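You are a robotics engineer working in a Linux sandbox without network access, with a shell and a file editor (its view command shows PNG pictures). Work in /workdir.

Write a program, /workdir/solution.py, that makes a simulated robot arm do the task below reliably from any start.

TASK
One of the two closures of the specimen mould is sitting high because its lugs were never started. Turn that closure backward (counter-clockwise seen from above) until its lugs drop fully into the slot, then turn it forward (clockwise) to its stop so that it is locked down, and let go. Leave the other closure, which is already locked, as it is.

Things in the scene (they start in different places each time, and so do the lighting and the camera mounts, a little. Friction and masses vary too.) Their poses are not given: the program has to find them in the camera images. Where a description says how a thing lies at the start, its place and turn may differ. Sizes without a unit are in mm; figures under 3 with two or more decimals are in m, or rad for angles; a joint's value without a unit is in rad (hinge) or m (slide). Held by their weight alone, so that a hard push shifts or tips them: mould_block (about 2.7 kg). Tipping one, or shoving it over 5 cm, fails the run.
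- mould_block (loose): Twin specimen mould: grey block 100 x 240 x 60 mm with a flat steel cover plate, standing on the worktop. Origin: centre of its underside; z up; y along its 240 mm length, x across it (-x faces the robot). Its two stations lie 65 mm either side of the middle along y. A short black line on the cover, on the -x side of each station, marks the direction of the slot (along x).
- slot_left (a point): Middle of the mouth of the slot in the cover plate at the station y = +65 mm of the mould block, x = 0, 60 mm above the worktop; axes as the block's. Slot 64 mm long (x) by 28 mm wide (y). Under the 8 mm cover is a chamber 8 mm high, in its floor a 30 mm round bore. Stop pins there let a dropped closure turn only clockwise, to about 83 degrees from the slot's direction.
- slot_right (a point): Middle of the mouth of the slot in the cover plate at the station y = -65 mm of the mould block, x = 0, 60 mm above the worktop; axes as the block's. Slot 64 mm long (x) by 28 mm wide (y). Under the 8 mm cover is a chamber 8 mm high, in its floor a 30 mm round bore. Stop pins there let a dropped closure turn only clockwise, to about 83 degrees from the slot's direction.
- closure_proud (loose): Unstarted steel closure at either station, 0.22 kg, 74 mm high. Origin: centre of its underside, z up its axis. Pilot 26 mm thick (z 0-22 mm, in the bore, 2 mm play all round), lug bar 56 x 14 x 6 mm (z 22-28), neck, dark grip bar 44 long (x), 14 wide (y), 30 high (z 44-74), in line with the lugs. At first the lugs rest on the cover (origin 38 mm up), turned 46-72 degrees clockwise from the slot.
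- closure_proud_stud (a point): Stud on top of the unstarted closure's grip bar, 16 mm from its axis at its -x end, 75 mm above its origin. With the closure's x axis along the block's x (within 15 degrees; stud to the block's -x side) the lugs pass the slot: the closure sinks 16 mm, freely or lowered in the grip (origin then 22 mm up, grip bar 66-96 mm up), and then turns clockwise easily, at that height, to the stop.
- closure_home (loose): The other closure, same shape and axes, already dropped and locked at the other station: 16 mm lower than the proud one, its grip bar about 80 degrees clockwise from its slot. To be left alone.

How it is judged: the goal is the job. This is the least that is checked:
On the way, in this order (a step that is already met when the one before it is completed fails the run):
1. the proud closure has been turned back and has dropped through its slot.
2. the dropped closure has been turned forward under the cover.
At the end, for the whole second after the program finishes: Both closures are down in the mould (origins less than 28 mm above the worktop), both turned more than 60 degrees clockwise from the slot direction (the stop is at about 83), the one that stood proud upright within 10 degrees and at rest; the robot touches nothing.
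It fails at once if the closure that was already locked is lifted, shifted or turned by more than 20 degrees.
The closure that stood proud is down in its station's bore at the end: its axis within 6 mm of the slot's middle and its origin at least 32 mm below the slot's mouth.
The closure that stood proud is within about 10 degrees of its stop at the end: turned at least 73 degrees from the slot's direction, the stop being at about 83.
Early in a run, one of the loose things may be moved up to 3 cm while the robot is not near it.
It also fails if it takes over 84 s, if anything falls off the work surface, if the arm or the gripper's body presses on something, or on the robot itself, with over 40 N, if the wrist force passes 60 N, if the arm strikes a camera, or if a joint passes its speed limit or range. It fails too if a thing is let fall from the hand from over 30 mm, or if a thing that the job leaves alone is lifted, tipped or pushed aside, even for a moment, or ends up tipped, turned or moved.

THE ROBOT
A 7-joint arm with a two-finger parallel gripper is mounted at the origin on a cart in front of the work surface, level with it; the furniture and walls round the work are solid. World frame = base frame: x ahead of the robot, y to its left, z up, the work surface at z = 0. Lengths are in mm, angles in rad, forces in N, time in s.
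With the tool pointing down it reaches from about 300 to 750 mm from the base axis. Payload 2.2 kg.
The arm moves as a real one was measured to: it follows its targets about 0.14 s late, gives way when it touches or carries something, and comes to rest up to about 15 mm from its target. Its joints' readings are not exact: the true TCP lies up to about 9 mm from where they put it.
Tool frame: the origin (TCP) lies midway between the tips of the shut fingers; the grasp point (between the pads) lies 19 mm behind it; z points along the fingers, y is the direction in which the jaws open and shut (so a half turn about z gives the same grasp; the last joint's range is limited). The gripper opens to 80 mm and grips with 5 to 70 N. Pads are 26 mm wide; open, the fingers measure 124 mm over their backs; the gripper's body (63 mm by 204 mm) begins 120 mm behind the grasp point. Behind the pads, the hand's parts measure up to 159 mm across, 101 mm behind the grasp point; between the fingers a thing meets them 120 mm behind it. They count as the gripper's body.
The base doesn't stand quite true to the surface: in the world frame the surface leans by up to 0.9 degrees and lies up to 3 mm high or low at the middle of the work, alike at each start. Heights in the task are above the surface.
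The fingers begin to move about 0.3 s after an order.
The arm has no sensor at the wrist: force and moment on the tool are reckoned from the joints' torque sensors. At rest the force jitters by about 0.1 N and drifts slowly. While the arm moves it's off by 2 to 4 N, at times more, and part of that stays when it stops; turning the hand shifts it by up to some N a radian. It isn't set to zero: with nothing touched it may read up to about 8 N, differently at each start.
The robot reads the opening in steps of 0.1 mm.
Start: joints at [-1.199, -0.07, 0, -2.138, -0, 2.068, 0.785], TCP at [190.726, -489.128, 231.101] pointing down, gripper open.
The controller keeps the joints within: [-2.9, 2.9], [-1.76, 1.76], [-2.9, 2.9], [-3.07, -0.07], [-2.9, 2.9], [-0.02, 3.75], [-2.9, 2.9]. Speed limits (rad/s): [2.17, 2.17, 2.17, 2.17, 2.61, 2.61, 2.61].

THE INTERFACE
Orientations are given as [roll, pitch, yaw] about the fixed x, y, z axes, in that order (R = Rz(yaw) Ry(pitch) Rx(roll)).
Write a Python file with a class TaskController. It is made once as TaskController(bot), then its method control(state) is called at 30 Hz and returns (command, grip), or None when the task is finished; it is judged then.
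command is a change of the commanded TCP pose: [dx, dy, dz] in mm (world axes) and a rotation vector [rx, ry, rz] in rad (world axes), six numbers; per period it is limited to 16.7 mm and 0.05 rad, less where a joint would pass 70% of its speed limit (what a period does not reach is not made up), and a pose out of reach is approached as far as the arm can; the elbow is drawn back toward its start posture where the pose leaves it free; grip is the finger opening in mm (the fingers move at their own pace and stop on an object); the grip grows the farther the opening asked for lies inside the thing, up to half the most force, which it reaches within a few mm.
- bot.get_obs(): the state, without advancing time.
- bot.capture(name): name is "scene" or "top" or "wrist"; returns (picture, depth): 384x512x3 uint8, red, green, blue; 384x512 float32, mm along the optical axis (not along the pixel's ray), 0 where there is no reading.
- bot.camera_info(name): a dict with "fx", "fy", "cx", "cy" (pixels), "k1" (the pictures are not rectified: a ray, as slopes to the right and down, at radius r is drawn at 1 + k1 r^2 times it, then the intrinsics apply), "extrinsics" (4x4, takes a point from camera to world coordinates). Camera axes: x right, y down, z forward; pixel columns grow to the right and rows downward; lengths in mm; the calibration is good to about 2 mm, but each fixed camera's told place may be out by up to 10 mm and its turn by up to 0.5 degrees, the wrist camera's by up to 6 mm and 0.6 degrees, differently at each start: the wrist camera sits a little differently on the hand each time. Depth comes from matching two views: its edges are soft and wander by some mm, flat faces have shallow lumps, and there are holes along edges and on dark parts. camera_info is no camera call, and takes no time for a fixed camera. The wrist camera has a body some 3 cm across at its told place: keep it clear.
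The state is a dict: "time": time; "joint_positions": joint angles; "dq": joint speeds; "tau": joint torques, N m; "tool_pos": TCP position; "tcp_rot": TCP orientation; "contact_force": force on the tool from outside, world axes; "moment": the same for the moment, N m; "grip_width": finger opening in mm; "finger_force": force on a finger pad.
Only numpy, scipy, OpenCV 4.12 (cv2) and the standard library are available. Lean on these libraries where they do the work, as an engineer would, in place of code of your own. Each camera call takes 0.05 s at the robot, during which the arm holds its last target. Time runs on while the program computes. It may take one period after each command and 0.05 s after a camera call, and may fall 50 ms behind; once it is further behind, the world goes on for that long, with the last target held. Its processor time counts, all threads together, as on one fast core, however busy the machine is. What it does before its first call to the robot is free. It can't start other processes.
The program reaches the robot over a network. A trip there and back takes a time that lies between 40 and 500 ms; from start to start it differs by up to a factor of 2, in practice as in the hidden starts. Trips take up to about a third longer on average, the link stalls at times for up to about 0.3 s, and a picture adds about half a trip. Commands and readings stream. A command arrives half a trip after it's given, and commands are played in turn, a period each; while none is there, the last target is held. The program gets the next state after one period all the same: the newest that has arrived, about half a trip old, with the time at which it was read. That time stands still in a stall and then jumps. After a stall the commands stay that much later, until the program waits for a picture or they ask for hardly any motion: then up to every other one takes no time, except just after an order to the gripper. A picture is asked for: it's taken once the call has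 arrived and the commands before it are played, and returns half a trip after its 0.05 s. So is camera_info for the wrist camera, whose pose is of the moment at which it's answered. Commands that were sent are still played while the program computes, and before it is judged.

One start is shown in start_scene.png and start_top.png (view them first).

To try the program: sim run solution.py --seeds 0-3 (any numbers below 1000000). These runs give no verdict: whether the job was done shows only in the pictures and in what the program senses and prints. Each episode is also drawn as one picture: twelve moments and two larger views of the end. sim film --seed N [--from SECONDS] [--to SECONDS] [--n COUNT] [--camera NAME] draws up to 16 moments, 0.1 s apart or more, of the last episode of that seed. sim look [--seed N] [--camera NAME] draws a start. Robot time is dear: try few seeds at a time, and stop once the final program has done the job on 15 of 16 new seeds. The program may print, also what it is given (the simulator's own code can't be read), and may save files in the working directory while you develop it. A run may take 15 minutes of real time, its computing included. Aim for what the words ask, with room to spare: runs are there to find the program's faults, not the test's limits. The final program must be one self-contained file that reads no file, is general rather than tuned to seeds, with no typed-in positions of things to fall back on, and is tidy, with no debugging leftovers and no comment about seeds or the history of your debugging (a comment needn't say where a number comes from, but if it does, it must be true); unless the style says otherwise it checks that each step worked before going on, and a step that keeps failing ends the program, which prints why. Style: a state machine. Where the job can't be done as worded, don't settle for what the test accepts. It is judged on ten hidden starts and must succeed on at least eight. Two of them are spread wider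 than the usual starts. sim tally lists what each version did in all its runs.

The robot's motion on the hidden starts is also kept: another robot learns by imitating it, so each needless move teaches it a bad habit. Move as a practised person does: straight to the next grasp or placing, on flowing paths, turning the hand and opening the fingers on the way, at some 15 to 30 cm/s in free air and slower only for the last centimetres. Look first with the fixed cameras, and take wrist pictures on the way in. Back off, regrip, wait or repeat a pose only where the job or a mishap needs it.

View /workdir/start_scene.png

View /workdir/start_top.png

```bash
cd /workdir; ls -la; sim --help; sim run --help; sim look --help; sim film --help; nproc; python3 -V
```

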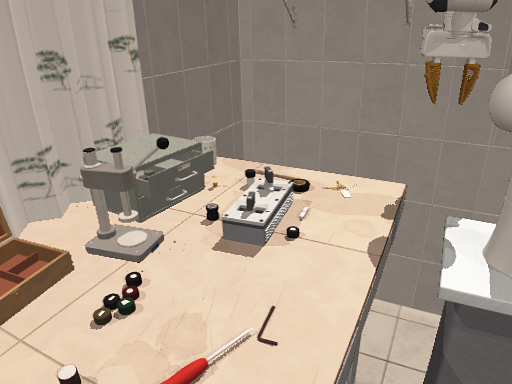

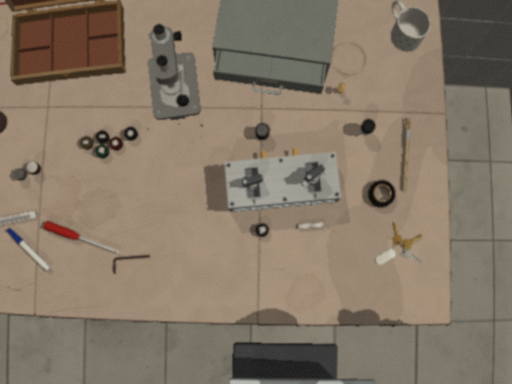

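```text
total 560
drwxr-xr-x  3 agent agent   4096 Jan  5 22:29 .
drwxr-xr-x 23 root  root    4096 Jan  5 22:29 ..
drwxr-xr-x  2 agent agent   4096 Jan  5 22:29 pics
-rw-r--r--  1 agent agent 276345 Jan  1  1970 start_scene.png
-rw-r--r--  1 agent agent 279641 Jan  1  1970 start_top.png
usage: sim [-h] {run,look,film,tally} ...

positional arguments:
  {run,look,film,tally}

options:
  -h, --help            show this help message and exit
usage: sim run [-h] [--seeds SEEDS] [--film] program

positional arguments:
  program

options:
  -h, --help     show this help message and exit
  --seeds SEEDS
  --film
usage: sim look [-h] [--seed SEED] [--camera CAMERA]

options:
  -h, --help       show this help message and exit
  --seed SEED
  --camera CAMERA
usage: sim film [-h] [--seed SEED] [--from START] [--to STOP] [--n N]
                [--camera CAMERA]

options:
  -h, --help       show this help message and exit
  --seed SEED
  --from START
  --to STOP
  --n N
  --camera CAMERA
4
Python 3.13.15
```

```bash
cd /workdir; mkdir -p d; cat > grab.py <<'E'
import numpy as np, pickle, time, os
class TaskController:
    def __init__(s,bot):
        s.bot=bot
    def control(s,st):
        o={'st':st}
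        for n in ('top','scene','wrist'):
            o[n]=(s.bot.capture(n),s.bot.camera_info(n))
            print(n,s.bot.get_obs()['time'],o[n][1])
        print(st)
        k=int(abs(o['top'][1]['extrinsics'][0][3])*1000)
        pickle.dump(o,open(f'/workdir/d/s{k}.pkl','wb')); print(k)
        return None
E
time sim run grab.py --seeds 0-5; ls d pics
```

```text
seed 0: ran (3.73 s)
  peaks (forces smoothed over 0.04 s; joint_speed as a share of its limit): {'wrist_N': 0.06, 'joint_speed': 0.0}
  printed:
    top 0.4917 {'fx': 642.5495153423344, 'fy': 642.5495153423344, 'cx': 254.13826408249815, 'cy': 189.92587412441992, 'k1': -0.2615543820394311, 'extrinsics': array([[-2.70261701e-04, -9.84833520e-01,  1.73501773e-01,
             3.27036330e+02],
           [-9.99939038e-01, -1.64904005e-03, -1.09179008e-02,
             1.48242968e+02],
           [ 1.10384260e-02, -1.73494147e-01, -9.84773037e-01,
             1.39173960e+03],
           [ 0.00000000e+00,  0.00000000e+00,  0.00000000e+00,
             1.00000000e+00]])}
    scene 1.1917 {'fx': 380.72820253061315, 'fy': 380.72820253061315, 'cx': 257.070141920082, 'cy': 193.5865246402665, 'k1': -0.09190488160517482, 'extrinsics': array([[-8.99074568e-01, -1.60138045e-01,  4.07456413e-01,
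             1.77728215e+02],
           [-4.37200716e-01,  3.76917888e-01, -8.16571148e-01,
             7.85074555e+02],
           [-2.28135035e-02, -9.12298587e-01, -4.08889755e-01,
             4.34877526e+02],
           [ 0.00000000e+00,  0.00000000e+00,  0.00000000e+00,
             1.00000000e+00]])}
    wrist 2.2333 {'fx': 361.0600213644439, 'fy': 361.0600213644439, 'cx': 255.20295658916064, 'cy': 195.28716121963419, 'k1': -0.00404112020059954, 'extrinsics': array([[-9.31463008e-01, -3.52505337e-01, -9.00924680e-02,
             2.35134790e+02],
           [-3.63835486e-01,  9.02886716e-01,  2.28952654e-01,
            -5.50497246e+02],
           [ 6.36260181e-04,  2.46039764e-01, -9.69259526e-01,
             4.15856623e+02],
           [ 0.00000000e+00,  0.00000000e+00,  0.00000000e+00,
             1.00000000e+00]])}
    {'time': 0.0, 'joint_positions': array([-1.19900488e+00, -7.07221518e-02,  1.98189380e-05, -2.13829534e+00,
           -2.02559038e-07,  2.06785297e+00,  7.85009174e-01]), 'dq': array([-0.00268208, -0.00134276, -0.00201572, -0.00043741,  0.00102274,
            0.00362131,  0.00075545]), 'tau': array([ -1.05631762, -28.8268513 ,  -1.07383707,  23.43639744,
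             0.26408135,   2.62175642,   0.04189193]), 'tool_pos': array([ 190.71741897, -489.08435618,  231.27980819]), 'tcp_rot': array([ 3.14159108e+00, -2.79784231e-04, -1.19899419e+00]), 'contact_force': array([ 1.58864783,  0.99788654, -1.54033831]), 'moment': array([ 0.15809329, -0.19726041,  0.0351372 ]), 'finger_force': 0.0, 'grip_width': 80.497}
    327036
seed 1: ran (4.49 s)
  peaks (forces smoothed over 0.04 s; joint_speed as a share of its limit): {'wrist_N': 0.06, 'joint_speed': 0.0}
  printed:
    top 0.5917 {'fx': 642.5495153423344, 'fy': 642.5495153423344, 'cx': 254.13826408249815, 'cy': 189.92587412441992, 'k1': -0.2615543820394311, 'extrinsics': array([[-1.90014030e-02, -9.88561154e-01,  1.49618821e-01,
             3.21901451e+02],
           [-9.99766509e-01,  1.72463875e-02, -1.30188003e-02,
             1.38992738e+02],
           [ 1.02894961e-02, -1.49831262e-01, -9.88658040e-01,
             1.38413959e+03],
           [ 0.00000000e+00,  0.00000000e+00,  0.00000000e+00,
             1.00000000e+00]])}
    scene 1.45 {'fx': 380.72820253061315, 'fy': 380.72820253061315, 'cx': 257.070141920082, 'cy': 193.5865246402665, 'k1': -0.09190488160517482, 'extrinsics': array([[-8.76350906e-01, -1.95843841e-01,  4.40061678e-01,
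             1.95635480e+02],
           [-4.81641589e-01,  3.66762683e-01, -7.95931225e-01,
             8.04616761e+02],
           [-5.51997354e-03, -9.09467055e-01, -4.15739348e-01,
             4.33622051e+02],
           [ 0.00000000e+00,  0.00000000e+00,  0.00000000e+00,
             1.00000000e+00]])}
    wrist 2.9333 {'fx': 361.0600213644439, 'fy': 361.0600213644439, 'cx': 255.20295658916064, 'cy': 195.28716121963419, 'k1': -0.00404112020059954, 'extrinsics': array([[-9.31462993e-01, -3.52505388e-01, -9.00924194e-02,
             2.35139220e+02],
           [-3.63835523e-01,  9.02886686e-01,  2.28952714e-01,
            -5.50495998e+02],
           [ 6.36180765e-04,  2.46039803e-01, -9.69259517e-01,
             4.15855214e+02],
           [ 0.00000000e+00,  0.00000000e+00,  0.00000000e+00,
             1.00000000e+00]])}
    {'time': 0.0, 'joint_positions': array([-1.19899896e+00, -7.07167255e-02,  1.15615119e-05, -2.13830123e+00,
            1.47006397e-06,  2.06786863e+00,  7.84997471e-01]), 'dq': array([-0.00230178, -0.00037695,  0.00294596,  0.00181239,  0.00134919,
            0.00164729,  0.00150052]), 'tau': array([  0.67187597, -28.36958787,   0.66565045,  22.33074315,
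             0.64449458,   2.1762352 ,  -0.04917518]), 'tool_pos': array([ 190.7173751 , -489.08635581,  231.27559866]), 'tcp_rot': array([-3.14159218e+00, -2.84125609e-04, -1.19898560e+00]), 'contact_force': array([-0.41927989, -2.4168539 , -0.43673879]), 'moment': array([-0.02420515,  0.00648645, -0.04979133]), 'finger_force': 0.0, 'grip_width': 80.497}
    321901
seed 2: ran (3.74 s)
  peaks (forces smoothed over 0.04 s; joint_speed as a share of its limit): {'wrist_N': 0.06, 'joint_speed': 0.0}
  printed:
    top 0.425 {'fx': 642.5495153423344, 'fy': 642.5495153423344, 'cx': 254.13826408249815, 'cy': 189.92587412441992, 'k1': -0.2615543820394311, 'extrinsics': array([[-2.96819669e-02, -9.84804444e-01,  1.71111626e-01,
             3.11522573e+02],
           [-9.99559366e-01,  2.92037836e-02, -5.31157469e-03,
             1.29859406e+02],
           [ 2.33755456e-04, -1.71193887e-01, -9.85237331e-01,
             1.41751363e+03],
           [ 0.00000000e+00,  0.00000000e+00,  0.00000000e+00,
             1.00000000e+00]])}
    scene 1.0667 {'fx': 380.72820253061315, 'fy': 380.72820253061315, 'cx': 257.070141920082, 'cy': 193.5865246402665, 'k1': -0.09190488160517482, 'extrinsics': array([[-8.83606926e-01, -1.98112582e-01,  4.24252526e-01,
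             1.71759774e+02],
           [-4.68227913e-01,  3.71554044e-01, -8.01692094e-01,
             7.88039437e+02],
           [ 1.19254939e-03, -9.07027562e-01, -4.21069567e-01,
             4.39448869e+02],
           [ 0.00000000e+00,  0.00000000e+00,  0.00000000e+00,
             1.00000000e+00]])}
    wrist 2.25 {'fx': 361.0600213644439, 'fy': 361.0600213644439, 'cx': 255.20295658916064, 'cy': 195.28716121963419, 'k1': -0.00404112020059954, 'extrinsics': array([[-9.31462972e-01, -3.52505442e-01, -9.00924289e-02,
             2.35147244e+02],
           [-3.63835578e-01,  9.02886710e-01,  2.28952530e-01,
            -5.50492844e+02],
           [ 6.36243931e-04,  2.46039635e-01, -9.69259559e-01,
             4.15851990e+02],
           [ 0.00000000e+00,  0.00000000e+00,  0.00000000e+00,
             1.00000000e+00]])}
    {'time': 0.0, 'joint_positions': array([-1.19899099e+00, -7.07165228e-02,  1.53696897e-05, -2.13829589e+00,
           -4.97189307e-06,  2.06787338e+00,  7.85001417e-01]), 'dq': array([ 0.00153971,  0.00066067,  0.00169659, -0.00233336,  0.00102815,
            0.00032032,  0.00069662]), 'tau': array([-1.43681036e-02, -2.88152701e+01, -6.15129355e-02,  2.34046377e+01,
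            4.36227472e-01,  2.53216166e+00, -5.63649841e-02]), 'tool_pos': array([ 190.72306157, -489.08813227,  231.27839453]), 'tcp_rot': array([ 3.1415872e+00, -2.9401481e-04, -1.1989747e+00]), 'contact_force': array([-0.13715595,  0.28396227, -1.71189609]), 'moment': array([ 0.02588376, -0.12746974, -0.02629448]), 'finger_force': 0.0, 'grip_width': 80.497}
    311522
seed 3: ran (4.45 s)
  peaks (forces smoothed over 0.04 s; joint_speed as a share of its limit): {'wrist_N': 0.06, 'joint_speed': 0.0}
  printed:
    top 0.6083 {'fx': 642.5495153423344, 'fy': 642.5495153423344, 'cx': 254.13826408249815, 'cy': 189.92587412441992, 'k1': -0.2615543820394311, 'extrinsics': array([[-1.22252324e-02, -9.87578867e-01,  1.56647776e-01,
             3.26335238e+02],
           [-9.99903095e-01,  1.10307253e-02, -8.49253322e-03,
             1.29628585e+02],
           [ 6.65910774e-03, -1.56736419e-01, -9.87618019e-01,
             1.41165838e+03],
           [ 0.00000000e+00,  0.00000000e+00,  0.00000000e+00,
             1.00000000e+00]])}
    scene 1.4333 {'fx': 380.72820253061315, 'fy': 380.72820253061315, 'cx': 257.070141920082, 'cy': 193.5865246402665, 'k1': -0.09190488160517482, 'extrinsics': array([[-8.77681350e-01, -2.12563924e-01,  4.29525351e-01,
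             1.82592958e+02],
           [-4.78804105e-01,  3.50507303e-01, -8.04916927e-01,
             8.00660172e+02],
           [ 2.05445279e-02, -9.12119076e-01, -4.09410202e-01,
             4.43938702e+02],
           [ 0.00000000e+00,  0.00000000e+00,  0.00000000e+00,
             1.00000000e+00]])}
    wrist 2.8917 {'fx': 361.0600213644439, 'fy': 361.0600213644439, 'cx': 255.20295658916064, 'cy': 195.28716121963419, 'k1': -0.00404112020059954, 'extrinsics': array([[-9.31463044e-01, -3.52505247e-01, -9.00924402e-02,
             2.35138954e+02],
           [-3.63835392e-01,  9.02886764e-01,  2.28952614e-01,
            -5.50497054e+02],
           [ 6.36274089e-04,  2.46039717e-01, -9.69259538e-01,
             4.15856033e+02],
           [ 0.00000000e+00,  0.00000000e+00,  0.00000000e+00,
             1.00000000e+00]])}
    {'time': 0.0, 'joint_positions': array([-1.19899673e+00, -7.07175882e-02,  9.45578324e-06, -2.13829657e+00,
            9.43916497e-06,  2.06786551e+00,  7.85003284e-01]), 'dq': array([ 0.00018222,  0.00117394, -0.00037514, -0.00172785, -0.0002318 ,
           -0.0019091 ,  0.00035748]), 'tau': array([ -0.69364991, -26.81835929,  -0.76934061,  21.69441983,
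             0.46543413,   2.2353984 ,   0.05331079]), 'tool_pos': array([ 190.71957264, -489.08666589,  231.27794764]), 'tcp_rot': array([-3.14158502e+00, -2.86537138e-04, -1.19899509e+00]), 'contact_force': array([0.91657483, 0.9668243 , 1.98121716]), 'moment': array([-0.01960072, -0.07584332,  0.03875549]), 'finger_force': 0.0, 'grip_width': 80.497}
    326335
seed 4: ran (3.78 s)
  peaks (forces smoothed over 0.04 s; joint_speed as a share of its limit): {'wrist_N': 0.06, 'joint_speed': 0.0}
  printed:
    top 0.4333 {'fx': 642.5495153423344, 'fy': 642.5495153423344, 'cx': 254.13826408249815, 'cy': 189.92587412441992, 'k1': -0.2615543820394311, 'extrinsics': array([[-3.52300555e-02, -9.83881223e-01,  1.75318519e-01,
             3.24936023e+02],
           [-9.99308471e-01,  3.25937634e-02, -1.78948642e-02,
             1.36571916e+02],
           [ 1.18921306e-02, -1.75827718e-01, -9.84349120e-01,
             1.37902519e+03],
           [ 0.00000000e+00,  0.00000000e+00,  0.00000000e+00,
             1.00000000e+00]])}
    scene 1.225 {'fx': 380.72820253061315, 'fy': 380.72820253061315, 'cx': 257.070141920082, 'cy': 193.5865246402665, 'k1': -0.09190488160517482, 'extrinsics': array([[-8.83741166e-01, -2.07613929e-01,  4.19401965e-01,
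             1.88583575e+02],
           [-4.67885242e-01,  3.74337878e-01, -8.00596374e-01,
             8.10392931e+02],
           [ 9.21691718e-03, -9.03751963e-01, -4.27957286e-01,
             4.58771321e+02],
           [ 0.00000000e+00,  0.00000000e+00,  0.00000000e+00,
             1.00000000e+00]])}
    wrist 2.275 {'fx': 361.0600213644439, 'fy': 361.0600213644439, 'cx': 255.20295658916064, 'cy': 195.28716121963419, 'k1': -0.00404112020059954, 'extrinsics': array([[-9.31463025e-01, -3.52505300e-01, -9.00924301e-02,
             2.35138062e+02],
           [-3.63835440e-01,  9.02886773e-01,  2.28952501e-01,
            -5.50496011e+02],
           [ 6.36293391e-04,  2.46039608e-01, -9.69259566e-01,
             4.15855370e+02],
           [ 0.00000000e+00,  0.00000000e+00,  0.00000000e+00,
             1.00000000e+00]])}
    {'time': 0.0, 'joint_positions': array([-1.19899756e+00, -7.07164762e-02,  1.36976870e-05, -2.13829182e+00,
            2.70519176e-06,  2.06786511e+00,  7.84990435e-01]), 'dq': array([-0.00083336, -0.00142057, -0.00105584,  0.00017593,  0.00076562,
           -0.00084769,  0.00035073]), 'tau': array([  1.67025687, -28.25344907,   1.59169178,  22.83866026,
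             1.27470508,   2.47365772,   0.12624486]), 'tool_pos': array([ 190.72039035, -489.08824468,  231.27953598]), 'tcp_rot': array([-3.14159125e+00, -2.89769286e-04, -1.19897563e+00]), 'contact_force': array([-3.38178026, -1.16570211, -0.51546531]), 'moment': array([-0.18519573,  0.48293404,  0.17606926]), 'finger_force': 0.0, 'grip_width': 80.497}
    324936
seed 5: ran (3.88 s)
  peaks (forces smoothed over 0.04 s; joint_speed as a share of its limit): {'wrist_N': 0.06, 'joint_speed': 0.0}
  printed:
    top 0.5417 {'fx': 642.5495153423344, 'fy': 642.5495153423344, 'cx': 254.13826408249815, 'cy': 189.92587412441992, 'k1': -0.2615543820394311, 'extrinsics': array([[-2.23702243e-02, -9.83110753e-01,  1.81639258e-01,
             3.00464945e+02],
           [-9.99701974e-01,  2.02205843e-02, -1.36781198e-02,
             1.36315540e+02],
           [ 9.77425469e-03, -1.81891107e-01, -9.83270100e-01,
             1.41009717e+03],
           [ 0.00000000e+00,  0.00000000e+00,  0.00000000e+00,
             1.00000000e+00]])}
    scene 1.2 {'fx': 380.72820253061315, 'fy': 380.72820253061315, 'cx': 257.070141920082, 'cy': 193.5865246402665, 'k1': -0.09190488160517482, 'extrinsics': array([[-8.74309655e-01, -1.75029665e-01,  4.52710994e-01,
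             1.86542180e+02],
           [-4.85279694e-01,  3.33074998e-01, -8.08433463e-01,
             8.15258169e+02],
           [-9.28687516e-03, -9.26512634e-01, -3.76149029e-01,
             4.34246672e+02],
           [ 0.00000000e+00,  0.00000000e+00,  0.00000000e+00,
             1.00000000e+00]])}
    wrist 2.2667 {'fx': 361.0600213644439, 'fy': 361.0600213644439, 'cx': 255.20295658916064, 'cy': 195.28716121963419, 'k1': -0.00404112020059954, 'extrinsics': array([[-9.31462996e-01, -3.52505373e-01, -9.00924456e-02,
             2.35144629e+02],
           [-3.63835515e-01,  9.02886689e-01,  2.28952713e-01,
            -5.50493835e+02],
           [ 6.36208093e-04,  2.46039812e-01, -9.69259514e-01,
             4.15852990e+02],
           [ 0.00000000e+00,  0.00000000e+00,  0.00000000e+00,
             1.00000000e+00]])}
    {'time': 0.0, 'joint_positions': array([-1.19899629e+00, -7.07227545e-02,  1.21580869e-05, -2.13830559e+00,
            3.82998887e-06,  2.06785767e+00,  7.84988642e-01]), 'dq': array([-0.00135702, -0.00257098,  0.00092891, -0.00047796,  0.00091452,
           -0.00360674, -0.00115708]), 'tau': array([ 4.34940428e-01, -2.80863250e+01,  3.68634849e-01,  2.23834618e+01,
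            9.03425142e-01,  2.11176991e+00,  2.76139626e-02]), 'tool_pos': array([ 190.71779003, -489.08119882,  231.27577019]), 'tcp_rot': array([-3.14159015e+00, -2.74830534e-04, -1.19897463e+00]), 'contact_force': array([-0.6267166 , -0.86259868, -0.47783984]), 'moment': array([-0.34631771,  0.2472123 ,  0.01379175]), 'finger_force': 0.0, 'grip_width': 80.497}
    300464
6 run
d:
s300464.pkl
s311522.pkl
s321901.pkl
s324936.pkl
s326335.pkl
s327036.pkl

pics:

real	0m10.563s
user	0m0.023s
sys	0m0.000s
```

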